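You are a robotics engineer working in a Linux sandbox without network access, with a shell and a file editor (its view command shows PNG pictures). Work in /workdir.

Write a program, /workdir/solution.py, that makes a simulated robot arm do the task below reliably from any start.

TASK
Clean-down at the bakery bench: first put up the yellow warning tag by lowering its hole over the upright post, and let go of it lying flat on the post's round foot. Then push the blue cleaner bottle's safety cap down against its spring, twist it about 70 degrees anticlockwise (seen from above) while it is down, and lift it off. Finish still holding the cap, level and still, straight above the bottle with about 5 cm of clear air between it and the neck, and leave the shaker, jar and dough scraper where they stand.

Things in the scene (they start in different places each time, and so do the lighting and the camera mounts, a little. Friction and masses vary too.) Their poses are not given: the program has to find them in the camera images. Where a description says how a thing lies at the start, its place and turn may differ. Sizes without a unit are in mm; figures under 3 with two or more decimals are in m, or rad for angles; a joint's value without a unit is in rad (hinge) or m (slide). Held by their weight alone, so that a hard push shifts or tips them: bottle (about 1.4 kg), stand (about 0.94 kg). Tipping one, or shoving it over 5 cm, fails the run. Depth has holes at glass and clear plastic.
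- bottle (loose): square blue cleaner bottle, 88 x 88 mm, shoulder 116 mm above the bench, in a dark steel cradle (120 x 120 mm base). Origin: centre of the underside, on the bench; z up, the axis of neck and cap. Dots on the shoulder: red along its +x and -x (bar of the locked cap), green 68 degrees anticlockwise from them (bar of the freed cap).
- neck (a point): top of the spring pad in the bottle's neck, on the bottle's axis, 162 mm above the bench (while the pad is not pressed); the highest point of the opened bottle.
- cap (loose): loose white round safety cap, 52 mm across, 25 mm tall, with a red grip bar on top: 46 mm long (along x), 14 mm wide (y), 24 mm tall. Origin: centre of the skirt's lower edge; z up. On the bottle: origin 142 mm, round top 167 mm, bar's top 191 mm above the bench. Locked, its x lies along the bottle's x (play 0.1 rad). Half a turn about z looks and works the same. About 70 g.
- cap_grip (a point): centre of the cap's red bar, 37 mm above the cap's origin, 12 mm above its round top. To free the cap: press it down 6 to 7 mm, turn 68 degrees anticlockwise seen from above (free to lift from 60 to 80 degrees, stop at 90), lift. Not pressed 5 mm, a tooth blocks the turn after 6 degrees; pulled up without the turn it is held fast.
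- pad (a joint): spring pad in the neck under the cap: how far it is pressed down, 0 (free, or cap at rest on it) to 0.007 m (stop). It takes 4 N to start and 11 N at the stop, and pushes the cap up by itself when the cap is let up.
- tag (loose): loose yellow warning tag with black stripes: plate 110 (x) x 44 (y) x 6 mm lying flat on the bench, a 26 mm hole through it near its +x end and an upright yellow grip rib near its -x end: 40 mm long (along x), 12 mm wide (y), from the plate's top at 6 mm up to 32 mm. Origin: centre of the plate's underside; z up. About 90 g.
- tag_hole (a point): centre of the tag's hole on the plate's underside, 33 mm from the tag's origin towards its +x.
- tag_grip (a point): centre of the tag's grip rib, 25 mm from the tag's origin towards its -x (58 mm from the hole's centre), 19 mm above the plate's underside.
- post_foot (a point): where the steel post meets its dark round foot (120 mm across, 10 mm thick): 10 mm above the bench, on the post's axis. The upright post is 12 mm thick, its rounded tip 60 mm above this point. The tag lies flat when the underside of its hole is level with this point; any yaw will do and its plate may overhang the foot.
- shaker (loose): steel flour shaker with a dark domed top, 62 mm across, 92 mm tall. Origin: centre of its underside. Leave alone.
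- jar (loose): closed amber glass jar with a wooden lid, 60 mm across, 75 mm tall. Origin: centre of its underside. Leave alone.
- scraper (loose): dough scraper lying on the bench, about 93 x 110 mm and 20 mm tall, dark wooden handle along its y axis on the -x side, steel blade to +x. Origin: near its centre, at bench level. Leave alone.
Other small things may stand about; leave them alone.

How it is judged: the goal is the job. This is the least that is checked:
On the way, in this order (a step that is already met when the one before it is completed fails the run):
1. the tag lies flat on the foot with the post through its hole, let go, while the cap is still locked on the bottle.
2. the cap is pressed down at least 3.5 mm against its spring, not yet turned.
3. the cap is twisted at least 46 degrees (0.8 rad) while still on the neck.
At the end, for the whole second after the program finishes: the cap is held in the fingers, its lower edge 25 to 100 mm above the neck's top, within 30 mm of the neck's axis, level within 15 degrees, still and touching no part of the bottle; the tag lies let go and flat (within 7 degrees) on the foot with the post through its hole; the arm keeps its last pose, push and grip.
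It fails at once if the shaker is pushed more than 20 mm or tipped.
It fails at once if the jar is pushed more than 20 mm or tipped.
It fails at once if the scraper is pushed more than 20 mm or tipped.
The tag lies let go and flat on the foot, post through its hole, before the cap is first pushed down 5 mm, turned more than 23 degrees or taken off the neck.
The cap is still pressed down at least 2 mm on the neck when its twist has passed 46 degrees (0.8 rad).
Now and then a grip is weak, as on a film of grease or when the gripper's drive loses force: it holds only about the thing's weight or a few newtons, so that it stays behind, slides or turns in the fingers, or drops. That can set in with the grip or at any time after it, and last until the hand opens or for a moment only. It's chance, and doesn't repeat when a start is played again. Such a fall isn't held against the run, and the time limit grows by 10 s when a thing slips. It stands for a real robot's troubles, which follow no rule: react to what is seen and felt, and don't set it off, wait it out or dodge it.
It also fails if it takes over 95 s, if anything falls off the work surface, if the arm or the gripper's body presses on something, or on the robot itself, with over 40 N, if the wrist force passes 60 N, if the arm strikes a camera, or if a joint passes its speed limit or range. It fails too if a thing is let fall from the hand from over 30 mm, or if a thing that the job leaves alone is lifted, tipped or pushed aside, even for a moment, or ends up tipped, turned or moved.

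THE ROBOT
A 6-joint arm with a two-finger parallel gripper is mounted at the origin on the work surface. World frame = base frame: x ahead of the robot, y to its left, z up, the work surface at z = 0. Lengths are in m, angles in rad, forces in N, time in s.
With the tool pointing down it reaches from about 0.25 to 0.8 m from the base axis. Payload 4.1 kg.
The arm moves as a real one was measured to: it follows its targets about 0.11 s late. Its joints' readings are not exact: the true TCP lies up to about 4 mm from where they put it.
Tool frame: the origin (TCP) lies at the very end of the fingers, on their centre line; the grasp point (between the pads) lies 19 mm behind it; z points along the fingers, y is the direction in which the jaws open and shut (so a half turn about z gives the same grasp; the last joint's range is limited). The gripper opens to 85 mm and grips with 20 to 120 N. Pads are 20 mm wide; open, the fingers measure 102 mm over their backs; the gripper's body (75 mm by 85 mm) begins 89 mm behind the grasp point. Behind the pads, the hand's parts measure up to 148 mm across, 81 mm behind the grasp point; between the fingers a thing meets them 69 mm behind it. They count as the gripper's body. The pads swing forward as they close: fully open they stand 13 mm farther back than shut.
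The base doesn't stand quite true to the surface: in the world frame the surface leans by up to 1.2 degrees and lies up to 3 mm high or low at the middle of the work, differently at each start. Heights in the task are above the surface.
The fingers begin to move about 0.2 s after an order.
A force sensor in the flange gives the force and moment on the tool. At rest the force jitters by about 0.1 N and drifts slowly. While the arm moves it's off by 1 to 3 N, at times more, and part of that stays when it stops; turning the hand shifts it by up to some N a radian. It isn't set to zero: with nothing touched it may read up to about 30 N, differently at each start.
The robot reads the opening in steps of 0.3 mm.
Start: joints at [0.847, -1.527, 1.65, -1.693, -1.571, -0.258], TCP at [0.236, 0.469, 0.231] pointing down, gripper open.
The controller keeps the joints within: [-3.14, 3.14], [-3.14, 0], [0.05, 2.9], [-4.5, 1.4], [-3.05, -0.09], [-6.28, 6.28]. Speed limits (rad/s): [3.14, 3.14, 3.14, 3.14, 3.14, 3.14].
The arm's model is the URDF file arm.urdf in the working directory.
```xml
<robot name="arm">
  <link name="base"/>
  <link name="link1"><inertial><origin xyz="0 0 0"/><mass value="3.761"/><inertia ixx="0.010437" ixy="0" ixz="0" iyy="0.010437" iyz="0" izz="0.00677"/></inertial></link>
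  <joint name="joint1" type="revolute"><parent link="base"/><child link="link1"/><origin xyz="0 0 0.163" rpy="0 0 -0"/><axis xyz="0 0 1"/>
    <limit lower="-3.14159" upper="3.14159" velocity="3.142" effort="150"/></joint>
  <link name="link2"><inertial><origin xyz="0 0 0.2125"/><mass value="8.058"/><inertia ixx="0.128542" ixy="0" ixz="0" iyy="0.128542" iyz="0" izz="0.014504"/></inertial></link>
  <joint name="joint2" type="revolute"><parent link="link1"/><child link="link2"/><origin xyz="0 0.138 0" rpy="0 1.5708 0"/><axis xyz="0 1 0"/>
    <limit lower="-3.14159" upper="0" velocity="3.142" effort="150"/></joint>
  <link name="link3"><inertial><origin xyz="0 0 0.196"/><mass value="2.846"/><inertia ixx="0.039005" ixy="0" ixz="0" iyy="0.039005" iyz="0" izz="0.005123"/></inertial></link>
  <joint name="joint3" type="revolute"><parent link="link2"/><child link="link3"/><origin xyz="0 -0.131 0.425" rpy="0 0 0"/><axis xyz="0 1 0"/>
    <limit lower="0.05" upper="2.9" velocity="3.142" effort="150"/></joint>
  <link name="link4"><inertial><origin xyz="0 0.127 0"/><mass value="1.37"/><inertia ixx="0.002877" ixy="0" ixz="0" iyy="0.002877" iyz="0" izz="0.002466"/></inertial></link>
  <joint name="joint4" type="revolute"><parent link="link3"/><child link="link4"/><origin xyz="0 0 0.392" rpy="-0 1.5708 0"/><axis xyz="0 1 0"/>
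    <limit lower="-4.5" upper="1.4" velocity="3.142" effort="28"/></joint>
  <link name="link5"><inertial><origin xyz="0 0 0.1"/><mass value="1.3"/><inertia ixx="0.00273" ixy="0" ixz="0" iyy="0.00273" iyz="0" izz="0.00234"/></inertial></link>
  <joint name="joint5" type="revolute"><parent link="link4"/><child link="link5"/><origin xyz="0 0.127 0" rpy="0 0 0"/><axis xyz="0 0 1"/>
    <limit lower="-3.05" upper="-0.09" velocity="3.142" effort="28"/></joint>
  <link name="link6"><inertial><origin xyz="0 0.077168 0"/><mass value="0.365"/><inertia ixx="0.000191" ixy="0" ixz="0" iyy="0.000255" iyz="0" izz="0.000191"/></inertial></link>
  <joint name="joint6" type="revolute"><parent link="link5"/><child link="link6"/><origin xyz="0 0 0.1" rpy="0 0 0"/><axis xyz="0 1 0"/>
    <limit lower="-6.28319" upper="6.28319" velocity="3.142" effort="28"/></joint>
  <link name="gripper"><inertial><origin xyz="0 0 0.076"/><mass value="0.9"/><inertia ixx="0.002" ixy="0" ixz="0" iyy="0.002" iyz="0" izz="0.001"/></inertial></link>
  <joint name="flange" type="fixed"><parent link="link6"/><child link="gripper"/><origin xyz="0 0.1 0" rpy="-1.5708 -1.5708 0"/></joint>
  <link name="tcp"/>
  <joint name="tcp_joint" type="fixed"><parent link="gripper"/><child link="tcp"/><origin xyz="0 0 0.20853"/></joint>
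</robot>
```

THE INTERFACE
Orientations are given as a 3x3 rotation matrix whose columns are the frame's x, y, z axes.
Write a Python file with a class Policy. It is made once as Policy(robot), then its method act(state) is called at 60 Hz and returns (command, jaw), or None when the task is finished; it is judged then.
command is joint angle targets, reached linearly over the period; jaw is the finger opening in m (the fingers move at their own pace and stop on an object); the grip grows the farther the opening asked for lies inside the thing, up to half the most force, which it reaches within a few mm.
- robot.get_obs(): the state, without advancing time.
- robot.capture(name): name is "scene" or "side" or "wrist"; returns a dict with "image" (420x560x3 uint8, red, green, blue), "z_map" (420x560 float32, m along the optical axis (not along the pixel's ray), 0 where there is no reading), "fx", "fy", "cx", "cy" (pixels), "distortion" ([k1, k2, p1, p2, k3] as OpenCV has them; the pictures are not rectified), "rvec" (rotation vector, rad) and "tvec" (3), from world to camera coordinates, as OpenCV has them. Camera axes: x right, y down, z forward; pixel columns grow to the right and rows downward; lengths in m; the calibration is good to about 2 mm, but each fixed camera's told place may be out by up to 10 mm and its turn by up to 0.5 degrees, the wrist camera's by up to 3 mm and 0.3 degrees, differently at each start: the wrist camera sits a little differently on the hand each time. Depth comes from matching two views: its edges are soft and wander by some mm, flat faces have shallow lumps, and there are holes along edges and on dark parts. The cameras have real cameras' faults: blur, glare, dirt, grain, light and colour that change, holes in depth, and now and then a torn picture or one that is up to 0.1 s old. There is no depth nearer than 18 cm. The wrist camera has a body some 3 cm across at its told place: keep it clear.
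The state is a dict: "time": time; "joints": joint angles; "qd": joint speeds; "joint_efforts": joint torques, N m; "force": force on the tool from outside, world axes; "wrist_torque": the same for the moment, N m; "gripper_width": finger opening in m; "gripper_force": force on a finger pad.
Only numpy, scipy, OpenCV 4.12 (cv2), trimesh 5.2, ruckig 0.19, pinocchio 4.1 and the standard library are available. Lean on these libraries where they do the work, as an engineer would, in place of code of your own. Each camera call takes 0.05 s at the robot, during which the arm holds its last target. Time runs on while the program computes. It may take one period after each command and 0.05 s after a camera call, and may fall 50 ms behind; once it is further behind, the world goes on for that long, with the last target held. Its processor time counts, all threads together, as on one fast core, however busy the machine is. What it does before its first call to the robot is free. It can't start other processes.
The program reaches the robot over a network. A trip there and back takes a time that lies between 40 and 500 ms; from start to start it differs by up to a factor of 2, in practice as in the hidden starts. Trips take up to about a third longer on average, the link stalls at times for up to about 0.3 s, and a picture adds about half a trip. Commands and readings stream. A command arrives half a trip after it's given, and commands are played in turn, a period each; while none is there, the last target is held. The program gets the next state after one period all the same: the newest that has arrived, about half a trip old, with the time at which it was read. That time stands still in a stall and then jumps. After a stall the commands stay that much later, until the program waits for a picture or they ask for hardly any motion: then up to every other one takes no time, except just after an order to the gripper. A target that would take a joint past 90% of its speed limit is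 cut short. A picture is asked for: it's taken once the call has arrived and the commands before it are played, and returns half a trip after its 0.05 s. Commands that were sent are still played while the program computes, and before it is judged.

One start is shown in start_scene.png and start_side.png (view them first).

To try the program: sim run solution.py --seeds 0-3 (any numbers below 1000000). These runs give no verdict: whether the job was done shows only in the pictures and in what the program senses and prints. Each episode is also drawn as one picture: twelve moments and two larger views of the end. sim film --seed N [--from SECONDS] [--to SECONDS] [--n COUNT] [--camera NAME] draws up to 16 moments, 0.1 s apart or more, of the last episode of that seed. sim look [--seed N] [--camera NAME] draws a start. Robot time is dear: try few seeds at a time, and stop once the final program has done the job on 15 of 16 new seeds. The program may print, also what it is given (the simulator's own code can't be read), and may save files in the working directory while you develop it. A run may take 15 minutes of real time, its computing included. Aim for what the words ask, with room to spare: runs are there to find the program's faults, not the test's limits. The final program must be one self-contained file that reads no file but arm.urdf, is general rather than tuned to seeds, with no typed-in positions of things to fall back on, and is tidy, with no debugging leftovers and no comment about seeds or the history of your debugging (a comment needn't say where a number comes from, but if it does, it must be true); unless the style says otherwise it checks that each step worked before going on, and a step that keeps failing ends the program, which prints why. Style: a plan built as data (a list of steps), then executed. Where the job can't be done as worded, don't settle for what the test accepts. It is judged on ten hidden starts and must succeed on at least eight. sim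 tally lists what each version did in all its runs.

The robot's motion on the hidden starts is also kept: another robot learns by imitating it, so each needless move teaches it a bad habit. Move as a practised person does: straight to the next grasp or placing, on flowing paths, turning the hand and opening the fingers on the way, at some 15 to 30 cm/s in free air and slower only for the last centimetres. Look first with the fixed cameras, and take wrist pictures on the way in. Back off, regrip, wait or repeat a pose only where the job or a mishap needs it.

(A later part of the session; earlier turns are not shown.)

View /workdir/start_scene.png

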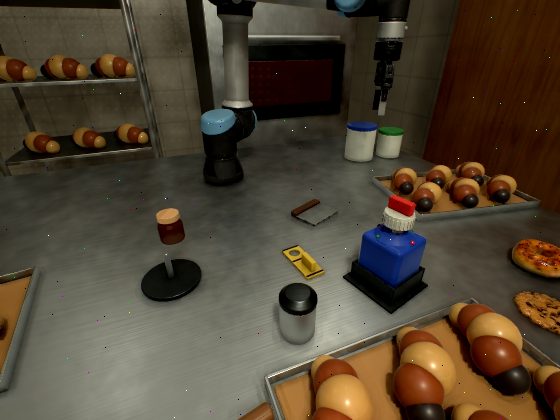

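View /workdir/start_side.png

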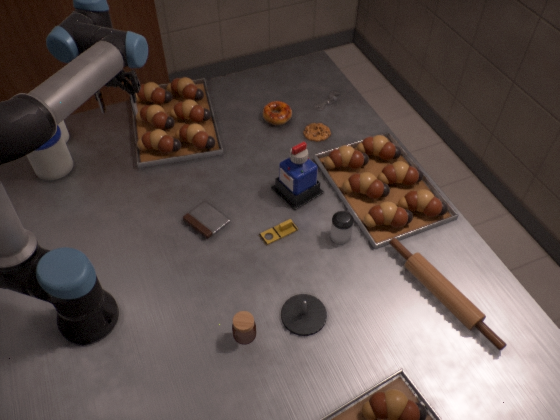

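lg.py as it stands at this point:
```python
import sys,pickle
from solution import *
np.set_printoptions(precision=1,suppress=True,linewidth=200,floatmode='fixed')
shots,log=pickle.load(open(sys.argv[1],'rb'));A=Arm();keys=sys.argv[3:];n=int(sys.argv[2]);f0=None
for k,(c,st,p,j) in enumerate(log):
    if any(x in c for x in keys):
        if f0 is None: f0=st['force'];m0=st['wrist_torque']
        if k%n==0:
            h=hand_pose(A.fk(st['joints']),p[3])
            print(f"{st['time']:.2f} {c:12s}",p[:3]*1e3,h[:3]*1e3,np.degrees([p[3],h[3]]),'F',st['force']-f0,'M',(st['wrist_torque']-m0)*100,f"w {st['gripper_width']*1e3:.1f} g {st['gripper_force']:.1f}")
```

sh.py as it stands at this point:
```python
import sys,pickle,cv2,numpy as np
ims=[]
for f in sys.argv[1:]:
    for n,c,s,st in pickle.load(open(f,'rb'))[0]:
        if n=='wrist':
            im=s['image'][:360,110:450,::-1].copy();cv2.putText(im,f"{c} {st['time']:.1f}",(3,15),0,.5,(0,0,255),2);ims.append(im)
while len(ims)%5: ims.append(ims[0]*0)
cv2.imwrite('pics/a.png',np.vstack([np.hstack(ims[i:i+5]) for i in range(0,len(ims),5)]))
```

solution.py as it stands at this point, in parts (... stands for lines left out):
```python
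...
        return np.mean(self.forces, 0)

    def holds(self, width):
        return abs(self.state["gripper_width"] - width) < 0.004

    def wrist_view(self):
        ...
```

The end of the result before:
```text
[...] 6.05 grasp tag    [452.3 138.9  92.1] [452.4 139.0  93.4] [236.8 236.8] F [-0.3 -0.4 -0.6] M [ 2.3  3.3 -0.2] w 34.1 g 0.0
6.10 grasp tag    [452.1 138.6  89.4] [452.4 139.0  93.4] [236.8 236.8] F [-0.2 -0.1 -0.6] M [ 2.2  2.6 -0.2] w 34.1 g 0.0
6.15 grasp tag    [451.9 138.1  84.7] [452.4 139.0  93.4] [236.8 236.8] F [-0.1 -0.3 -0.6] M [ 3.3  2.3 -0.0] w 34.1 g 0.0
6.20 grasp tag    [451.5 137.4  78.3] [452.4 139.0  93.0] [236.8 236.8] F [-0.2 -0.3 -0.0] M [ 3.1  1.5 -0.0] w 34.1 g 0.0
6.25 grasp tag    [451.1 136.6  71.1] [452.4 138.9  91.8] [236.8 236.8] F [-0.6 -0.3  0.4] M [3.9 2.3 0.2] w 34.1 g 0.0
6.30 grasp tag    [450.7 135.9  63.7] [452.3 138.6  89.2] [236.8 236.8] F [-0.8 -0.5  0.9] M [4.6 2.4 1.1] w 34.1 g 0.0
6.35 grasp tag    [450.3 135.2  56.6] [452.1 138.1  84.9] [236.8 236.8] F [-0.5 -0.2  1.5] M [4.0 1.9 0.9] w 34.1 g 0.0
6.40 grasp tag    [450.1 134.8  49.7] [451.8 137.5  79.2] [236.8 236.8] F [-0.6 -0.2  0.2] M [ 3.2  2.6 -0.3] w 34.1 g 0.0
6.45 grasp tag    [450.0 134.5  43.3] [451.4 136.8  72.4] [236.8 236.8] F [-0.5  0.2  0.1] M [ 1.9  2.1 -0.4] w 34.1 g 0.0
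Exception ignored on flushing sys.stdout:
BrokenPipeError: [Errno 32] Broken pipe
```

```bash
cd /workdir; sed -i 's/return abs(self.state\["gripper_width"\] - width) < 0.004/return width - 0.0085 < self.state["gripper_width"] < width + 0.004/' solution.py; ./mkdev.sh; rm runs/*; sim run dev.py --seeds 0-1; for f in runs/*; do python3 lg.py $f 4 "grasp cap" press twist lift | tail -n +14; done; python3 sh.py runs/*
```

View /workdir/pics/a.png

```text
seed 0: ran (20.89 s, 0.25 s of it while the program computed)
  peaks (forces smoothed over 0.04 s; joint_speed as a share of its limit): {'wrist_N': 21.31, 'joint_speed': 0.69}
  printed:
    0.00 survey
    0.00 approach tag
          measure_fingers [-0.8  0.9  0. ]
          measure_tag (array([437. , 115.4,   5.5]), -123.2, array([ 0.1, -0.1]))
    3.12 grasp tag
    4.65 carry tag
    6.83 lower tag
          measure_tag (array([ 670.9, -188.5,   91.6]), -123.9, array([ 0. , -0.2]))
          measure_post (array([ 650.9, -215. ,   13.4]), -0.0, array([0.2, 0.1]))
    8.49 release tag
          measure_fingers [-0.8  0.9  0. ]
          measure_tag (array([ 669.7, -187.7,   13.8]), -123.2, array([0.3, 0. ]))
    9.18 approach cap
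          measure_fingers [-0.6  0.7  0. ]
          measure_cap (array([572.5, 204.6, 149.1]), 155.0, array([0.2, 0.3]))
          measure_bottle (array([573.5, 206. , 148.8]), 152.4, array([0.1, 0.3]))
    11.93 grasp cap
    13.37 press cap
    16.05 twist cap
    17.87 lift cap
    Done.
    log runs/1799216970_7246.pkl t 19.35
seed 1: ran (23.34 s, 0.34 s of it while the program computed)
  peaks (forces smoothed over 0.04 s; joint_speed as a share of its limit): {'wrist_N': 22.72, 'joint_speed': 0.54}
  printed:
    0.00 survey
    0.00 approach tag
          measure_fingers [-0.2 -2.1  0. ]
          measure_tag (array([ 592.7, -130.8,    1. ]), 142.4, array([-0.4,  1.4]))
    4.46 grasp tag
    6.12 carry tag
    8.07 lower tag
          measure_tag (array([689.2, 137.5,  91.8]), 142.3, array([-0.2, -0.1]))
          measure_post (array([655.1, 158.8,  10.1]), -0.0, array([-0.4,  1.1]))
    9.92 release tag
          measure_fingers [-0.2 -2.1  0. ]
          measure_tag (array([681.3, 138.6,   9.9]), 142.5, array([-0.6,  1.2]))
    10.81 approach cap
          measure_fingers [-0.2 -2.   0. ]
          measure_cap (array([ 564.5, -319.8,  143.9]), -154.1, array([-0.1,  1. ]))
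          measure_bottle (array([ 565.6, -318.4,  143.6]), -154.2, array([-0.3,  1.3]))
    13.96 grasp cap
    15.53 press cap
    18.34 twist cap
    20.16 lift cap
    Done.
    log runs/1799216973_7245.pkl t 21.6417
seed 0 drawn, picture: /workdir/pics/film_16_0.png
seed 1 drawn, picture: /workdir/pics/film_16_1.png
2 run
12.83 grasp cap    [572.7 204.5 175.6] [572.6 204.5 179.8] [155.0 155.0] F [-0.9  0.4  0.5] M [-4.3 -1.3 -1.1] w 34.1 g 0.0
12.90 grasp cap    [572.7 204.5 175.6] [572.7 204.5 177.6] [155.0 155.0] F [-0.7  0.4  0.2] M [-2.9 -1.1 -0.7] w 34.1 g 0.0
12.97 grasp cap    [572.7 204.5 175.6] [572.6 204.5 176.3] [155.0 155.0] F [-0.5 -0.0  0.7] M [-3.0 -0.2  0.2] w 34.1 g 0.0
13.03 grasp cap    [572.7 204.5 175.6] [572.6 204.5 175.8] [155.0 155.0] F [-0.5  0.2  0.6] M [-3.8  0.1 -0.8] w 34.1 g 0.0
13.10 grasp cap    [572.7 204.5 175.6] [572.7 204.5 175.7] [155.0 155.0] F [-0.5  0.4  0.3] M [-4.3  0.1 -0.9] w 34.1 g 0.0
13.17 grasp cap    [572.7 204.5 175.6] [572.7 204.5 175.6] [155.0 155.0] F [-0.5  0.5  0.8] M [-3.4 -0.4 -0.2] w 34.1 g 0.0
13.23 grasp cap    [572.7 204.5 175.6] [572.7 204.5 175.6] [155.0 155.0] F [-0.5  0.4  0.5] M [-2.7 -0.2 -0.5] w 29.3 g 0.0
13.30 grasp cap    [572.7 204.5 175.6] [572.7 204.5 175.6] [155.0 155.0] F [-0.6  0.1  0.2] M [-3.2 -1.1  0.6] w 19.4 g 0.0
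13.37 press cap    [572.7 204.5 175.6] [572.7 204.6 175.7] [155.0 155.0] F [-1.6  0.3  3.8] M [-4.4 30.4 -0.8] w 10.2 g 58.2
13.43 press cap    [572.7 204.5 175.4] [572.7 204.6 175.9] [155.0 155.0] F [-1.9  0.4  3.7] M [-3.8 30.2 -1.1] w 10.2 g 61.2
13.50 press cap    [572.7 204.5 174.8] [572.7 204.6 175.9] [155.0 155.0] F [-1.6  0.3  3.4] M [-3.9 30.7 -0.5] w 10.2 g 61.2
13.57 press cap    [572.7 204.5 174.1] [572.7 204.6 175.9] [155.0 155.0] F [-2.0  0.4  3.6] M [-4.9 31.7  0.4] w 10.2 g 61.2
13.63 press cap    [572.7 204.5 173.5] [572.8 204.6 175.6] [155.0 155.0] F [-1.8  0.3  3.9] M [-3.4 32.3 -0.9] w 10.2 g 61.2
13.70 press cap    [572.7 204.5 172.8] [572.8 204.6 175.2] [155.0 155.0] F [-1.7  0.2  4.2] M [-3.4 35.3 -0.1] w 10.2 g 61.3
13.77 press cap    [572.7 204.5 172.1] [572.8 204.6 174.6] [155.0 155.0] F [-1.9  0.3  5.1] M [-3.0 40.7  0.0] w 10.2 g 61.3
13.83 press cap    [572.7 204.5 171.6] [572.8 204.6 174.0] [155.0 155.0] F [-2.4  0.1  5.4] M [-5.2 46.2 -0.8] w 10.2 g 61.4
13.90 press cap    [572.7 204.5 171.4] [572.8 204.6 173.4] [155.0 155.0] F [-2.6  0.3  6.3] M [-3.4 54.7 -0.0] w 10.2 g 61.5
13.97 press cap    [572.7 204.6 171.2] [572.8 204.6 172.8] [155.0 155.0] F [-3.0  0.3  7.0] M [-4.6 60.1 -1.3] w 10.2 g 61.5
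14.03 press cap    [572.7 204.6 171.0] [572.8 204.6 172.3] [155.0 155.0] F [-2.9  0.6  7.2] M [-5.3 63.8 -0.9] w 10.2 g 61.6
14.10 press cap    [572.7 204.6 170.8] [572.8 204.6 172.0] [155.0 155.0] F [-3.1  0.6  7.7] M [-5.6 69.0 -0.9] w 10.2 g 61.6
14.17 press cap    [572.7 204.6 170.6] [572.8 204.6 171.8] [155.0 155.0] F [-3.1  0.6  7.7] M [-6.0 71.9 -0.4] w 10.2 g 61.6
14.23 press cap    [572.7 204.6 170.4] [572.8 204.6 171.6] [155.0 155.0] F [-3.2  0.3  7.9] M [-7.3 75.5 -0.1] w 10.2 g 61.7
14.30 press cap    [572.7 204.6 170.2] [572.8 204.6 171.4] [155.0 155.0] F [-3.1  0.5  8.0] M [-6.5 76.7 -0.7] w 10.2 g 61.7
14.37 press cap    [572.6 204.6 170.0] [572.8 204.6 171.3] [155.0 155.0] F [-3.4  0.4  8.2] M [-6.7 78.8 -1.2] w 10.2 g 61.7
14.43 press cap    [572.6 204.6 169.8] [572.8 204.6 171.1] [155.0 155.0] F [-3.2 -0.0  7.9] M [-7.0 80.4 -0.6] w 10.2 g 61.7
14.50 press cap    [572.6 204.6 169.6] [572.8 204.6 170.9] [155.0 155.0] F [-3.4  0.4  8.6] M [-7.6 83.7 -0.0] w 10.2 g 61.7
14.57 press cap    [572.6 204.6 169.4] [572.8 204.6 170.7] [155.0 155.0] F [-3.4  0.0  8.9] M [-7.1 85.6 -0.1] w 10.2 g 61.8
14.63 press cap    [572.6 204.6 169.2] [572.8 204.6 170.5] [155.0 155.0] F [-3.6 -0.1  8.7] M [-8.2 87.3  0.3] w 10.2 g 61.8
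14.70 press cap    [572.6 204.6 169.0] [572.8 204.6 170.3] [155.0 155.0] F [-3.5  0.0  9.1] M [-8.0 89.0  0.3] w 10.2 g 61.8
14.77 press cap    [572.6 204.6 168.8] [572.8 204.6 170.2] [155.0 155.0] F [-3.5  0.2  9.2] M [-8.2 91.4 -0.1] w 10.2 g 61.8
14.83 press cap    [572.6 204.6 168.6] [572.8 204.6 170.0] [155.0 155.0] F [-3.9  0.1  9.2] M [-9.0 93.2  0.1] w 10.2 g 61.9
14.90 press cap    [572.6 204.6 168.4] [572.8 204.6 169.8] [155.0 155.0] F [-3.9 -0.0  9.5] M [-9.0 95.9 -0.5] w 10.2 g 61.9
14.97 press cap    [572.6 204.6 168.2] [572.8 204.6 169.6] [155.0 155.0] F [-3.9  0.0  9.8] M [-9.4 97.6  0.9] w 10.2 g 61.9
15.03 press cap    [572.6 204.6 168.0] [572.8 204.6 169.4] [155.0 155.0] F [-3.8 -0.0  9.9] M [-9.5 99.7  0.2] w 10.2 g 61.9
15.10 press cap    [572.6 204.6 167.8] [572.9 204.6 169.2] [155.0 155.0] F [-3.3  0.4 10.2] M [-8.0 87.5  0.7] w 10.2 g 61.9
15.16 press cap    [572.6 204.6 167.6] [572.9 204.6 169.1] [155.0 155.0] F [-3.7  0.2 10.1] M [-9.4 90.4 -0.2] w 10.2 g 61.9
15.23 press cap    [572.6 204.6 167.4] [572.9 204.6 168.9] [155.0 155.0] F [-3.5 -0.2 10.4] M [-8.0 92.5  0.2] w 10.2 g 62.0
15.30 press cap    [572.6 204.6 167.2] [572.9 204.7 168.8] [155.0 155.0] F [-4.2 -0.0 13.0] M [-12.0 111.8  -0.5] w 10.2 g 62.2
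15.37 press cap    [572.6 204.6 167.0] [573.0 204.7 168.8] [155.0 155.0] F [-4.8  0.0 14.8] M [-14.5 127.3   0.3] w 10.2 g 62.4
15.43 press cap    [572.6 204.6 166.8] [573.0 204.7 168.7] [155.0 155.0] F [-5.3 -0.2 16.8] M [-18.9 142.2  -0.0] w 10.2 g 62.6
15.50 press cap    [572.6 204.6 166.8] [573.1 204.7 168.7] [155.0 155.0] F [-5.6 -0.5 18.6] M [-21.4 158.4   0.8] w 10.2 g 62.8
15.57 press cap    [572.6 204.6 166.8] [573.1 204.7 168.7] [155.0 155.0] F [-6.2 -0.5 20.4] M [-24.7 172.5   1.4] w 10.2 g 63.0
15.63 press cap    [572.6 204.6 166.8] [573.2 204.7 168.7] [155.0 155.0] F [-6.2 -0.5 20.8] M [-26.6 177.2   1.1] w 10.2 g 63.0
15.70 press cap    [572.6 204.6 166.8] [573.2 204.7 168.7] [155.0 155.0] F [-6.5 -0.6 21.0] M [-27.2 179.0   0.9] w 10.2 g 63.0
15.77 press cap    [572.6 204.6 166.8] [573.2 204.7 168.7] [155.0 155.0] F [-6.3 -0.7 21.1] M [-28.0 179.7   0.6] w 10.2 g 63.0
15.83 press cap    [572.6 204.6 166.8] [573.2 204.7 168.7] [155.0 155.0] F [-6.3 -0.4 21.0] M [-27.2 179.1   0.2] w 10.2 g 63.0
15.90 press cap    [572.6 204.6 166.8] [573.2 204.7 168.7] [155.0 155.0] F [-6.3 -0.6 20.9] M [-26.6 179.7   1.2] w 10.2 g 63.0
15.97 press cap    [572.6 204.6 166.8] [573.2 204.7 168.7] [155.0 155.0] F [-6.3 -0.5 20.9] M [-27.1 178.7   2.8] w 10.2 g 63.0
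16.03 press cap    [572.6 204.6 166.8] [573.2 204.7 168.7] [155.0 155.0] F [-6.3 -0.6 21.0] M [-26.6 179.5   1.4] w 10.2 g 63.0
16.10 twist cap    [572.6 204.6 166.8] [573.2 204.7 168.7] [155.1 155.0] F [-6.1 -0.5 21.1] M [-27.9 178.9   1.9] w 10.2 g 63.0
16.16 twist cap    [572.6 204.6 166.8] [573.2 204.7 168.7] [155.5 155.0] F [-6.3 -0.4 20.8] M [-26.5 178.6   1.1] w 10.2 g 63.0
16.23 twist cap    [572.6 204.6 166.8] [573.2 204.7 168.7] [157.0 155.0] F [-6.3 -0.4 20.9] M [-27.3 178.9   0.5] w 10.2 g 63.0
16.30 twist cap    [572.6 204.6 166.8] [573.2 204.7 168.7] [160.1 155.1] F [-5.6 -0.7 20.3] M [-24.1 160.1  -3.2] w 10.2 g 63.0
16.37 twist cap    [572.6 204.6 166.8] [573.3 204.7 168.7] [164.7 155.7] F [-4.2 -0.7 19.6] M [-14.4 109.6  -5.8] w 10.2 g 62.9
16.43 twist cap    [572.6 204.6 166.8] [573.4 204.7 168.7] [170.5 157.2] F [-2.8 -0.8 18.7] M [-3.8 56.9 -4.7] w 10.2 g 62.8
16.50 twist cap    [572.6 204.6 166.8] [573.5 204.7 168.7] [176.9 160.1] F [-1.2  0.2 18.2] M [ 6.6 28.2 -4.7] w 10.2 g 62.8
16.57 twist cap    [572.6 204.6 166.8] [573.6 204.7 168.7] [183.4 164.4] F [-1.3  0.0 18.1] M [14.9 20.1 -3.7] w 10.2 g 62.8
16.63 twist cap    [572.6 204.6 166.8] [573.6 204.8 168.7] [189.9 169.9] F [-0.8 -0.5 17.8] M [19.1 21.2 -3.0] w 10.2 g 62.8
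16.70 twist cap    [572.6 204.6 166.8] [573.6 204.8 168.7] [196.4 176.0] F [-1.8 -0.5 18.0] M [26.1 33.2 -1.7] w 10.2 g 62.8
16.77 twist cap    [572.6 204.6 166.8] [573.6 204.8 168.7] [202.9 182.4] F [-1.3 -2.0 18.0] M [25.7 26.0  0.5] w 10.2 g 62.7
16.83 twist cap    [572.6 204.6 166.8] [573.6 204.8 168.7] [209.3 188.8] F [-0.1 -2.4 18.0] M [18.7 24.2  2.1] w 10.2 g 62.7
16.90 twist cap    [572.6 204.6 166.8] [573.6 204.8 168.7] [215.1 195.3] F [ 1.0 -3.3 17.9] M [20.6 27.8  3.3] w 10.2 g 62.7
16.97 twist cap    [572.6 204.6 166.8] [573.6 204.8 168.7] [219.8 201.8] F [-0.1 -4.2 17.9] M [29.9 29.1  3.2] w 10.2 g 62.7
17.03 twist cap    [572.6 204.6 166.8] [573.6 204.9 168.7] [222.9 208.1] F [ 0.2 -4.4 19.2] M [25.8 39.2  5.1] w 10.2 g 62.7
17.10 twist cap    [572.6 204.6 166.8] [573.5 204.9 168.7] [224.4 213.8] F [ 1.3 -4.4 18.6] M [29.2 50.3  5.5] w 10.2 g 62.7
17.17 twist cap    [572.6 204.6 166.8] [573.5 204.9 168.7] [224.9 218.5] F [ 1.3 -4.4 18.4] M [37.9 44.6  6.1] w 10.2 g 62.7
17.23 twist cap    [572.6 204.6 166.8] [573.5 204.9 168.7] [225.0 221.8] F [ 1.9 -5.3 18.0] M [36.8 44.4  8.3] w 10.2 g 62.7
17.30 twist cap    [572.6 204.6 166.8] [573.5 204.9 168.7] [225.0 223.7] F [ 1.4 -5.0 17.9] M [34.3 45.7  7.4] w 10.2 g 62.7
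17.37 twist cap    [572.6 204.6 166.8] [573.5 204.9 168.7] [225.0 224.5] F [ 1.9 -5.3 17.7] M [30.9 45.4  7.2] w 10.2 g 62.7
17.43 twist cap    [572.6 204.6 166.8] [573.5 204.9 168.7] [225.0 224.9] F [ 1.9 -5.5 17.7] M [30.8 46.0  7.9] w 10.2 g 62.7
17.50 twist cap    [572.6 204.6 166.8] [573.5 204.9 168.7] [225.0 225.0] F [ 1.7 -5.6 17.9] M [29.8 47.4  6.2] w 10.2 g 62.7
17.57 twist cap    [572.6 204.6 166.8] [573.5 204.9 168.7] [225.0 225.0] F [ 1.8 -5.4 17.4] M [29.5 47.5  8.2] w 10.2 g 62.7
17.63 twist cap    [572.6 204.6 166.8] [573.5 204.9 168.7] [225.0 225.0] F [ 1.9 -5.5 17.6] M [30.5 47.5  7.4] w 10.2 g 62.7
17.70 twist cap    [572.6 204.6 166.8] [573.5 204.9 168.7] [225.0 225.0] F [ 1.9 -5.5 17.7] M [29.0 47.3  6.4] w 10.2 g 62.7
17.77 twist cap    [572.6 204.6 166.8] [573.5 204.9 168.7] [225.0 225.0] F [ 1.7 -5.7 17.7] M [28.8 47.5  6.8] w 10.2 g 62.7
17.83 twist cap    [572.6 204.6 166.8] [573.5 204.9 168.7] [225.0 225.0] F [ 1.7 -5.5 17.6] M [29.3 46.5  6.0] w 10.2 g 62.7
17.90 lift cap     [572.6 204.6 166.9] [573.5 204.9 168.7] [225.0 225.0] F [ 1.8 -5.5 17.8] M [29.0 47.5  6.3] w 10.2 g 62.7
17.97 lift cap     [572.6 204.6 167.3] [573.5 204.9 168.7] [225.0 225.0] F [ 1.7 -5.7 17.7] M [30.2 48.0  5.8] w 10.2 g 62.7
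18.03 lift cap     [572.6 204.6 168.8] [573.5 204.9 168.7] [225.0 225.0] F [ 1.9 -5.6 17.7] M [30.4 44.9  6.8] w 10.2 g 62.7
18.10 lift cap     [572.7 204.6 171.2] [573.5 204.9 168.7] [225.0 225.0] F [ 3.0 -5.5 15.0] M [36.1 14.3  8.3] w 10.2 g 62.6
18.17 lift cap     [572.7 204.5 173.8] [573.4 204.9 168.9] [225.0 225.0] F [ 4.9 -5.1  9.1] M [ 39.3 -42.6  11.8] w 10.2 g 61.9
18.23 lift cap     [572.7 204.5 176.5] [573.3 204.8 169.9] [225.0 225.0] F [ 4.3 -6.0  8.0] M [ 29.5 -34.3  12.7] w 10.2 g 61.9
18.30 lift cap     [572.7 204.5 179.2] [573.2 204.8 171.9] [225.0 225.0] F [ 5.3 -5.7  6.4] M [ 22.6 -33.4  12.3] w 10.2 g 61.7
18.37 lift cap     [572.7 204.5 181.8] [573.1 204.7 174.2] [225.0 225.0] F [ 4.4 -5.9  4.5] M [ 18.7 -28.0  11.9] w 10.2 g 61.5
18.43 lift cap     [572.7 204.5 184.8] [572.9 204.7 176.5] [225.0 225.0] F [ 2.8 -5.4 -1.2] M [28.2 11.4 13.0] w 10.2 g 60.8
18.50 lift cap     [572.8 204.5 188.8] [572.7 204.7 178.7] [225.0 225.0] F [ 3.0 -5.6 -1.7] M [29.1 11.6 12.8] w 10.2 g 60.8
18.57 lift cap     [572.8 204.5 194.5] [572.6 204.7 181.3] [225.0 225.0] F [ 2.9 -5.2 -1.3] M [21.2 12.8 12.9] w 10.2 g 60.8
18.63 lift cap     [572.8 204.5 201.0] [572.6 204.7 184.3] [225.0 225.0] F [ 2.9 -5.4 -2.3] M [13.6 15.5 11.3] w 10.2 g 60.9
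18.70 lift cap     [572.9 204.5 207.7] [572.6 204.6 188.3] [225.0 225.0] F [ 3.3 -6.7 -2.0] M [-8.4 18.3 12.7] w 10.2 g 60.9
18.77 lift cap     [572.9 204.5 214.3] [572.7 204.5 193.6] [225.0 225.0] F [ 2.8 -7.1 -1.2] M [-22.5  21.2  12.8] w 10.2 g 60.9
18.83 lift cap     [572.9 204.4 221.0] [572.8 204.5 199.9] [225.0 225.0] F [ 2.7 -5.8 -1.2] M [-23.2  20.8  12.8] w 10.2 g 60.9
18.90 lift cap     [573.0 204.4 227.7] [572.8 204.5 206.4] [225.0 225.0] F [ 3.3 -6.8 -1.4] M [-22.9  20.4  13.8] w 10.2 g 60.9
18.97 lift cap     [573.0 204.4 234.3] [572.9 204.5 213.1] [225.0 225.0] F [ 2.7 -6.6 -1.6] M [-23.5  21.3  12.2] w 10.2 g 60.9
19.03 lift cap     [573.0 204.4 240.3] [572.9 204.5 219.8] [225.0 225.0] F [ 2.7 -6.8 -1.1] M [-23.7  20.6  12.5] w 10.2 g 60.9
19.10 lift cap     [573.0 204.4 244.2] [573.0 204.4 226.4] [225.0 225.0] F [ 2.8 -6.9 -1.0] M [-22.2  21.7  13.0] w 10.2 g 60.9
19.17 lift cap     [573.1 204.4 245.5] [573.0 204.4 233.0] [225.0 225.0] F [ 2.8 -7.0 -0.7] M [-22.5  21.2  12.8] w 10.2 g 60.9
19.23 lift cap     [573.1 204.4 245.6] [573.1 204.4 238.8] [225.0 225.0] F [ 2.2 -6.5 -0.3] M [-23.2  21.5  11.8] w 10.2 g 60.9
19.30 lift cap     [573.1 204.4 245.6] [573.2 204.4 242.9] [225.0 225.0] F [ 2.2 -6.9 -0.6] M [-22.4  22.2  12.2] w 10.2 g 60.9
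14.84 grasp cap    [ 565.1 -319.7  170.7] [ 565.4 -319.6  183.5] [205.9 205.8] F [-0.5  0.7  0.6] M [10.8 -5.9 -0.9] w 34.1 g 0.0
14.91 grasp cap    [ 565.1 -319.7  170.4] [ 565.2 -319.6  178.4] [205.9 205.9] F [-0.7  0.2  0.5] M [11.1 -5.5  0.3] w 34.1 g 0.0
14.97 grasp cap    [ 565.1 -319.7  170.4] [ 565.1 -319.6  174.8] [205.9 205.9] F [-0.4 -0.0  0.5] M [10.6 -6.4  0.8] w 34.1 g 0.0
15.04 grasp cap    [ 565.1 -319.7  170.4] [ 565.1 -319.6  172.5] [205.9 205.9] F [-0.5  0.1  0.3] M [10.7 -6.1  1.3] w 34.1 g 0.0
15.11 grasp cap    [ 565.1 -319.7  170.4] [ 565.0 -319.6  171.2] [205.9 205.9] F [-0.6 -0.3  0.4] M [10.7 -5.2  1.1] w 34.1 g 0.0
15.18 grasp cap    [ 565.1 -319.7  170.4] [ 565.0 -319.6  170.6] [205.9 205.9] F [-0.6  0.0  0.6] M [ 9.9 -4.6  1.3] w 34.1 g 0.0
15.24 grasp cap    [ 565.1 -319.7  170.4] [ 565.1 -319.6  170.5] [205.9 205.9] F [-0.5  0.2  0.5] M [10.1 -5.7  0.3] w 34.1 g 0.0
15.31 grasp cap    [ 565.1 -319.7  170.4] [ 565.1 -319.7  170.4] [205.9 205.9] F [-0.5  0.1  0.5] M [10.0 -5.8  1.0] w 34.1 g 0.0
15.38 grasp cap    [ 565.1 -319.7  170.4] [ 565.1 -319.7  170.4] [205.9 205.9] F [-0.6 -0.0  0.5] M [10.6 -5.2  1.0] w 31.7 g 0.0
15.44 grasp cap    [ 565.1 -319.7  170.4] [ 565.1 -319.7  170.4] [205.9 205.9] F [-0.5  0.0  0.8] M [10.3 -5.3  0.6] w 21.8 g 0.0
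15.51 grasp cap    [ 565.1 -319.7  170.4] [ 565.1 -319.7  170.5] [205.9 205.9] F [-0.4  0.3  3.6] M [14.3  3.3  0.9] w 12.3 g 28.0
15.57 press cap    [ 565.1 -319.7  170.3] [ 565.1 -319.7  170.7] [205.9 205.9] F [-1.4  0.6  3.4] M [27.9 18.7  1.2] w 10.2 g 61.3
15.64 press cap    [ 565.1 -319.7  169.8] [ 565.1 -319.7  170.7] [205.9 205.9] F [-1.4  0.6  3.2] M [26.9 17.5  0.4] w 10.2 g 61.3
15.71 press cap    [ 565.0 -319.7  169.1] [ 565.1 -319.7  170.7] [205.9 205.9] F [-1.5  0.7  3.1] M [26.6 17.2  0.7] w 10.2 g 61.3
15.78 press cap    [ 565.0 -319.7  168.4] [ 565.1 -319.7  170.7] [205.9 205.9] F [-1.2  0.7  3.1] M [28.3 17.5 -0.1] w 10.2 g 61.3
15.84 press cap    [ 565.0 -319.7  167.8] [ 565.1 -319.7  170.6] [205.9 205.9] F [-1.5  0.6  3.3] M [30.4 22.4  0.6] w 10.2 g 61.3
15.91 press cap    [ 565.0 -319.7  167.1] [ 565.1 -319.7  170.2] [205.9 205.9] F [-1.6  1.1  3.6] M [33.1 22.8  0.3] w 10.2 g 61.4
15.97 press cap    [ 565.0 -319.7  166.5] [ 565.1 -319.7  169.7] [205.9 205.9] F [-1.7  0.9  4.4] M [35.6 26.8  0.2] w 10.2 g 61.4
16.04 press cap    [ 565.0 -319.7  166.2] [ 565.1 -319.7  169.1] [205.9 205.9] F [-2.1  1.0  4.7] M [40.3 31.1 -1.2] w 10.2 g 61.5
16.11 press cap    [ 565.0 -319.7  166.0] [ 565.1 -319.7  168.5] [205.9 205.9] F [-2.0  0.5  5.6] M [40.8 30.4  1.0] w 10.2 g 61.6
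16.18 press cap    [ 565.0 -319.7  165.8] [ 565.1 -319.7  167.9] [205.9 205.9] F [-2.0  1.2  6.3] M [43.9 34.0 -0.1] w 10.2 g 61.7
16.24 press cap    [ 565.0 -319.7  165.6] [ 565.1 -319.7  167.4] [205.9 205.9] F [-2.1  1.6  6.9] M [47.5 37.4 -1.0] w 10.2 g 61.7
16.31 press cap    [ 565.0 -319.7  165.4] [ 565.1 -319.8  167.0] [205.9 205.9] F [-2.1  1.6  7.1] M [50.9 41.0 -1.1] w 10.2 g 61.8
16.38 press cap    [ 565.0 -319.7  165.2] [ 565.1 -319.8  166.8] [205.9 205.9] F [-2.2  1.5  7.7] M [53.3 44.2 -0.4] w 10.2 g 61.8
16.44 press cap    [ 565.0 -319.7  165.0] [ 565.1 -319.8  166.6] [205.9 205.9] F [-2.2  1.6  7.6] M [55.1 46.6 -0.0] w 10.2 g 61.8
16.51 press cap    [ 564.9 -319.7  164.8] [ 565.1 -319.8  166.4] [205.9 205.9] F [-2.4  1.5  7.7] M [56.2 48.6 -0.2] w 10.2 g 61.8
16.57 press cap    [ 564.9 -319.7  164.6] [ 565.1 -319.8  166.2] [205.9 205.9] F [-1.9  1.6  7.9] M [52.8 42.9  0.1] w 10.2 g 61.8
16.64 press cap    [ 564.9 -319.7  164.4] [ 565.1 -319.8  166.0] [205.9 205.9] F [-1.9  1.7  8.2] M [54.8 44.9 -0.0] w 10.2 g 61.9
16.71 press cap    [ 564.9 -319.7  164.2] [ 565.1 -319.8  165.9] [205.9 205.9] F [-2.2  1.7  8.2] M [55.8 46.8 -1.0] w 10.2 g 61.9
16.77 press cap    [ 564.9 -319.7  164.0] [ 565.1 -319.8  165.7] [205.9 205.9] F [-2.2  1.6  8.4] M [57.4 48.1 -0.3] w 10.2 g 61.9
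16.84 press cap    [ 564.9 -319.7  163.8] [ 565.1 -319.8  165.5] [205.9 205.9] F [-2.3  1.7  8.6] M [60.4 50.0  0.1] w 10.2 g 61.9
16.91 press cap    [ 564.9 -319.7  163.6] [ 565.1 -319.8  165.3] [205.9 205.9] F [-2.4  1.7  8.7] M [60.9 51.7 -1.0] w 10.2 g 61.9
16.98 press cap    [ 564.9 -319.7  163.4] [ 565.1 -319.8  165.1] [205.9 205.9] F [-2.5  1.8  9.0] M [62.5 54.5 -1.7] w 10.2 g 62.0
17.04 press cap    [ 564.9 -319.7  163.2] [ 565.1 -319.8  164.9] [205.9 205.9] F [-2.6  1.6  9.1] M [64.4 54.5 -0.2] w 10.2 g 62.0
17.11 press cap    [ 564.9 -319.7  163.0] [ 565.1 -319.8  164.8] [205.9 205.9] F [-2.6  1.9  9.6] M [64.8 55.7 -1.5] w 10.2 g 62.0
17.18 press cap    [ 564.9 -319.7  162.8] [ 565.1 -319.8  164.6] [205.9 205.9] F [-2.5  2.2  9.5] M [66.2 57.7  0.0] w 10.2 g 62.0
17.24 press cap    [ 564.9 -319.7  162.6] [ 565.1 -319.8  164.4] [205.9 205.9] F [-2.5  2.2  9.6] M [68.2 60.5 -1.0] w 10.2 g 62.0
17.31 press cap    [ 564.9 -319.7  162.4] [ 565.1 -319.8  164.2] [205.9 205.9] F [-2.6  2.3  9.8] M [69.3 61.8 -1.1] w 10.2 g 62.0
17.38 press cap    [ 564.9 -319.7  162.2] [ 565.1 -319.8  164.0] [205.9 205.9] F [-2.8  2.1  9.9] M [72.0 62.7 -0.5] w 10.2 g 62.1
17.44 press cap    [ 564.9 -319.7  162.0] [ 565.1 -319.8  163.8] [205.9 205.9] F [-2.7  2.2 10.3] M [72.8 64.0 -0.5] w 10.2 g 62.1
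17.51 press cap    [ 564.9 -319.7  161.8] [ 565.1 -319.8  163.7] [205.9 205.9] F [-2.4  2.1 10.1] M [67.3 56.1 -1.3] w 10.2 g 62.1
17.57 press cap    [ 564.9 -319.7  161.6] [ 565.2 -319.9  163.6] [205.9 205.9] F [-2.9  2.4 12.8] M [78.0 70.2  0.1] w 10.2 g 62.3
17.64 press cap    [ 564.9 -319.7  161.4] [ 565.2 -319.9  163.6] [205.9 205.9] F [-3.2  2.7 14.5] M [87.7 82.6 -0.5] w 10.2 g 62.5
17.71 press cap    [ 564.9 -319.7  161.2] [ 565.2 -319.9  163.5] [205.9 205.9] F [-3.5  3.0 16.2] M [96.0 93.1 -1.3] w 10.2 g 62.7
17.77 press cap    [ 564.9 -319.7  161.2] [ 565.3 -320.0  163.5] [205.9 205.9] F [-3.8  3.3 18.1] M [102.9 103.0  -1.5] w 10.2 g 62.9
17.84 press cap    [ 564.9 -319.7  161.2] [ 565.3 -320.0  163.5] [205.9 205.9] F [-4.1  3.7 19.7] M [112.0 113.5  -2.1] w 10.2 g 63.0
17.91 press cap    [ 564.9 -319.7  161.2] [ 565.4 -320.0  163.5] [205.9 205.9] F [-4.2  3.8 21.5] M [119.9 123.0  -2.2] w 10.2 g 63.2
17.98 press cap    [ 564.9 -319.7  161.2] [ 565.4 -320.1  163.4] [205.9 205.9] F [-4.6  3.9 22.6] M [124.9 130.1  -1.9] w 10.2 g 63.3
18.04 press cap    [ 564.9 -319.7  161.2] [ 565.4 -320.1  163.4] [205.9 205.9] F [-4.7  4.0 22.6] M [126.0 131.8  -2.6] w 10.2 g 63.3
18.11 press cap    [ 564.9 -319.7  161.2] [ 565.4 -320.1  163.4] [205.9 205.9] F [-4.6  4.1 22.7] M [127.5 132.5  -2.6] w 10.2 g 63.3
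18.18 press cap    [ 564.9 -319.7  161.2] [ 565.4 -320.1  163.4] [205.9 205.9] F [-4.7  3.9 22.6] M [125.8 132.3  -2.7] w 10.2 g 63.3
18.24 press cap    [ 564.9 -319.7  161.2] [ 565.4 -320.1  163.4] [205.9 205.9] F [-4.7  4.1 22.7] M [127.4 133.5  -2.0] w 10.2 g 63.3
18.31 press cap    [ 564.9 -319.7  161.2] [ 565.4 -320.1  163.4] [205.9 205.9] F [-4.6  3.8 22.7] M [126.4 132.3  -2.8] w 10.2 g 63.3
18.38 twist cap    [ 564.9 -319.7  161.2] [ 565.4 -320.1  163.4] [205.9 205.9] F [-4.6  4.0 22.9] M [127.1 131.6  -1.9] w 10.2 g 63.3
18.44 twist cap    [ 564.9 -319.7  161.2] [ 565.4 -320.1  163.4] [206.2 205.9] F [-4.7  4.1 22.9] M [126.9 131.9  -1.0] w 10.2 g 63.3
18.51 twist cap    [ 564.9 -319.7  161.2] [ 565.4 -320.1  163.4] [207.4 205.9] F [-4.7  3.9 22.7] M [127.7 132.5  -2.6] w 10.2 g 63.3
18.57 twist cap    [ 564.9 -319.7  161.2] [ 565.4 -320.1  163.4] [210.0 205.9] F [-4.6  4.2 22.6] M [128.2 132.0  -3.0] w 10.2 g 63.3
18.64 twist cap    [ 564.9 -319.7  161.2] [ 565.4 -320.1  163.4] [214.3 205.9] F [-4.0  3.6 22.5] M [118.9 118.2  -2.9] w 10.2 g 63.3
18.71 twist cap    [ 564.9 -319.7  161.2] [ 565.5 -320.1  163.4] [219.9 206.2] F [-3.0  2.5 21.6] M [97.0 85.5 -5.2] w 10.2 g 63.2
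18.77 twist cap    [ 564.9 -319.7  161.2] [ 565.6 -320.2  163.4] [226.2 207.2] F [-2.6  2.9 21.3] M [92.4 60.3 -8.2] w 10.2 g 63.2
18.84 twist cap    [ 564.9 -319.7  161.2] [ 565.6 -320.1  163.4] [232.6 209.3] F [-2.0  3.0 21.3] M [93.3 43.8 -8.2] w 10.2 g 63.2
18.91 twist cap    [ 564.9 -319.7  161.2] [ 565.6 -320.1  163.4] [239.1 213.0] F [-2.2  2.6 21.3] M [109.3  53.8 -10.2] w 10.2 g 63.2
18.98 twist cap    [ 564.9 -319.7  161.2] [ 565.6 -320.1  163.4] [245.6 217.9] F [-3.4  4.1 21.8] M [116.5  67.8 -10.4] w 10.2 g 63.2
19.04 twist cap    [ 564.9 -319.7  161.2] [ 565.6 -320.1  163.4] [252.1 223.8] F [-4.0  2.3 21.2] M [100.6  60.2 -10.1] w 10.2 g 63.2
19.11 twist cap    [ 564.9 -319.7  161.2] [ 565.6 -320.2  163.4] [258.6 230.0] F [-3.9  1.8 20.4] M [ 88.8  49.9 -12.1] w 10.2 g 63.2
19.18 twist cap    [ 564.9 -319.7  161.2] [ 565.6 -320.1  163.4] [264.6 236.4] F [-5.5  2.3 21.7] M [124.1  68.9 -14.5] w 10.2 g 63.2
19.24 twist cap    [ 564.9 -319.7  161.2] [ 565.6 -320.0  163.4] [269.6 242.9] F [-4.0  2.8 21.6] M [126.8  59.7 -15.3] w 10.2 g 63.2
19.31 twist cap    [ 564.9 -319.7  161.2] [ 565.6 -320.0  163.4] [273.1 249.4] F [-5.3  2.3 21.8] M [135.8  76.6 -18.6] w 10.2 g 63.3
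19.38 twist cap    [ 564.9 -319.7  161.2] [ 565.6 -320.0  163.4] [275.0 255.8] F [-6.7  1.6 22.0] M [132.9  90.8 -18.6] w 10.2 g 63.3
19.44 twist cap    [ 564.9 -319.7  161.2] [ 565.6 -320.1  163.4] [275.7 261.9] F [-6.0  0.5 21.4] M [104.9  74.7 -20.5] w 10.2 g 63.2
19.51 twist cap    [ 564.9 -319.7  161.2] [ 565.6 -320.1  163.4] [275.9 267.2] F [-6.6  1.0 21.6] M [107.1  82.8 -23.4] w 10.2 g 63.2
19.57 twist cap    [ 564.9 -319.7  161.2] [ 565.5 -320.1  163.4] [275.9 271.2] F [-7.0  1.2 21.7] M [128.4  91.7 -25.4] w 10.2 g 63.3
19.64 twist cap    [ 564.9 -319.7  161.2] [ 565.6 -320.0  163.4] [275.9 273.8] F [-7.9  0.6 22.2] M [136.1  90.9 -26.1] w 10.2 g 63.3
19.71 twist cap    [ 564.9 -319.7  161.2] [ 565.6 -320.0  163.4] [275.9 275.1] F [-7.7  0.6 22.0] M [137.9  90.1 -27.4] w 10.2 g 63.3
19.77 twist cap    [ 564.9 -319.7  161.2] [ 565.6 -320.0  163.4] [275.9 275.6] F [-7.2  0.6 21.5] M [139.0  90.3 -27.1] w 10.2 g 63.3
19.84 twist cap    [ 564.9 -319.7  161.2] [ 565.6 -320.0  163.4] [275.9 275.8] F [-7.4  0.7 21.8] M [139.2  90.0 -27.7] w 10.2 g 63.3
19.91 twist cap    [ 564.9 -319.7  161.2] [ 565.6 -320.0  163.4] [275.9 275.8] F [-7.3  0.6 21.6] M [138.5  89.7 -26.5] w 10.2 g 63.3
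19.98 twist cap    [ 564.9 -319.7  161.2] [ 565.6 -320.0  163.4] [275.9 275.9] F [-7.4  0.7 21.6] M [138.8  89.7 -25.8] w 10.2 g 63.3
20.04 twist cap    [ 564.9 -319.7  161.2] [ 565.6 -320.0  163.4] [275.9 275.9] F [-7.5  0.7 21.8] M [138.8  88.5 -26.9] w 10.2 g 63.3
20.11 twist cap    [ 564.9 -319.7  161.2] [ 565.6 -320.0  163.4] [275.9 275.9] F [-7.3  0.8 21.7] M [137.9  88.8 -27.2] w 10.2 g 63.3
20.18 lift cap     [ 564.9 -319.7  161.3] [ 565.6 -320.0  163.4] [275.9 275.9] F [-7.6  0.9 21.7] M [138.1  90.2 -26.3] w 10.2 g 63.3
20.24 lift cap     [ 564.9 -319.7  161.6] [ 565.6 -320.0  163.4] [275.9 275.9] F [-7.4  0.6 21.5] M [137.3  89.6 -26.3] w 10.2 g 63.3
20.31 lift cap     [ 564.9 -319.7  162.8] [ 565.6 -320.0  163.4] [275.9 275.9] F [-7.4  0.8 21.7] M [138.8  89.1 -26.8] w 10.2 g 63.3
20.38 lift cap     [ 565.0 -319.7  164.9] [ 565.6 -320.0  163.4] [275.9 275.9] F [-7.5  0.5 21.8] M [138.9  89.1 -26.0] w 10.2 g 63.3
20.44 lift cap     [ 565.0 -319.7  167.6] [ 565.6 -320.0  163.4] [275.9 275.9] F [-7.0  0.6 21.0] M [131.9  80.9 -25.7] w 10.2 g 63.2
20.51 lift cap     [ 565.1 -319.7  170.2] [ 565.5 -319.9  163.5] [275.9 275.9] F [-5.6 -0.6 15.6] M [ 96.1  37.7 -23.9] w 10.2 g 62.7
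20.57 lift cap     [ 565.1 -319.6  172.9] [ 565.4 -319.9  163.8] [275.9 275.9] F [-3.8 -2.6  8.9] M [ 39.7 -31.7 -17.0] w 10.2 g 62.0
20.64 lift cap     [ 565.2 -319.6  175.6] [ 565.4 -319.8  165.3] [275.9 275.9] F [-3.8 -2.4  7.9] M [ 38.5 -36.6 -17.6] w 10.2 g 61.9
20.71 lift cap     [ 565.2 -319.6  178.4] [ 565.5 -319.8  167.4] [275.9 275.9] F [-3.4 -2.6  6.1] M [ 31.7 -35.4 -17.3] w 10.2 g 61.7
20.77 lift cap     [ 565.3 -319.6  182.1] [ 565.4 -319.8  169.8] [275.9 275.9] F [-4.1 -2.8  3.6] M [ 19.9 -26.0 -16.7] w 10.2 g 61.5
20.84 lift cap     [ 565.4 -319.6  187.3] [ 565.2 -319.7  172.0] [275.9 275.9] F [-5.1 -3.1 -1.3] M [ 21.0   8.6 -16.1] w 10.2 g 61.1
20.91 lift cap     [ 565.6 -319.5  193.7] [ 565.1 -319.6  174.4] [275.9 275.9] F [-5.5 -3.3 -1.5] M [ 20.3   5.6 -16.9] w 10.2 g 61.1
20.98 lift cap     [ 565.7 -319.5  200.4] [ 565.2 -319.6  177.1] [275.9 275.9] F [-4.9 -2.9 -1.2] M [ 20.1   6.0 -15.5] w 10.2 g 61.1
21.04 lift cap     [ 565.9 -319.5  207.1] [ 565.2 -319.5  180.6] [275.9 275.9] F [-5.3 -3.0 -1.2] M [ 19.8   5.9 -16.5] w 10.2 g 61.0
21.11 lift cap     [ 566.0 -319.4  213.7] [ 565.3 -319.5  185.2] [275.9 275.9] F [-5.0 -2.7 -1.5] M [ 20.5   6.8 -16.2] w 10.2 g 61.0
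21.18 lift cap     [ 566.2 -319.4  220.4] [ 565.5 -319.5  191.1] [275.9 275.9] F [-4.9 -2.8 -2.1] M [ 20.1   6.0 -15.7] w 10.2 g 61.0
21.24 lift cap     [ 566.3 -319.4  227.1] [ 565.6 -319.5  197.5] [275.9 275.9] F [-5.2 -3.1 -1.5] M [ 20.6   5.3 -17.0] w 10.2 g 61.0
21.31 lift cap     [ 566.5 -319.3  233.4] [ 565.8 -319.5  204.1] [275.9 275.9] F [-5.2 -2.9 -1.2] M [ 19.5   5.6 -15.9] w 10.2 g 61.0
21.38 lift cap     [ 566.6 -319.3  238.0] [ 566.0 -319.4  210.8] [275.9 275.9] F [-5.4 -3.6 -1.3] M [ 21.1   5.7 -18.1] w 10.2 g 61.0
21.44 lift cap     [ 566.6 -319.3  240.1] [ 566.1 -319.4  217.5] [275.9 275.9] F [-5.1 -3.3 -1.2] M [ 20.7   6.5 -15.5] w 10.2 g 61.0
21.51 lift cap     [ 566.6 -319.3  240.4] [ 566.3 -319.4  224.1] [275.9 275.9] F [-5.4 -2.8 -2.0] M [ 20.9   6.1 -16.6] w 10.2 g 61.0
21.57 lift cap     [ 566.6 -319.3  240.4] [ 566.4 -319.4  230.5] [275.9 275.9] F [-5.7 -3.2 -0.7] M [ 19.6   7.2 -16.5] w 10.2 g 61.0
21.64 lift cap     [ 566.6 -319.3  240.4] [ 566.6 -319.4  235.7] [275.9 275.9] F [-4.8 -2.7 -0.3] M [ 19.4   4.9 -16.9] w 10.2 g 61.0
```

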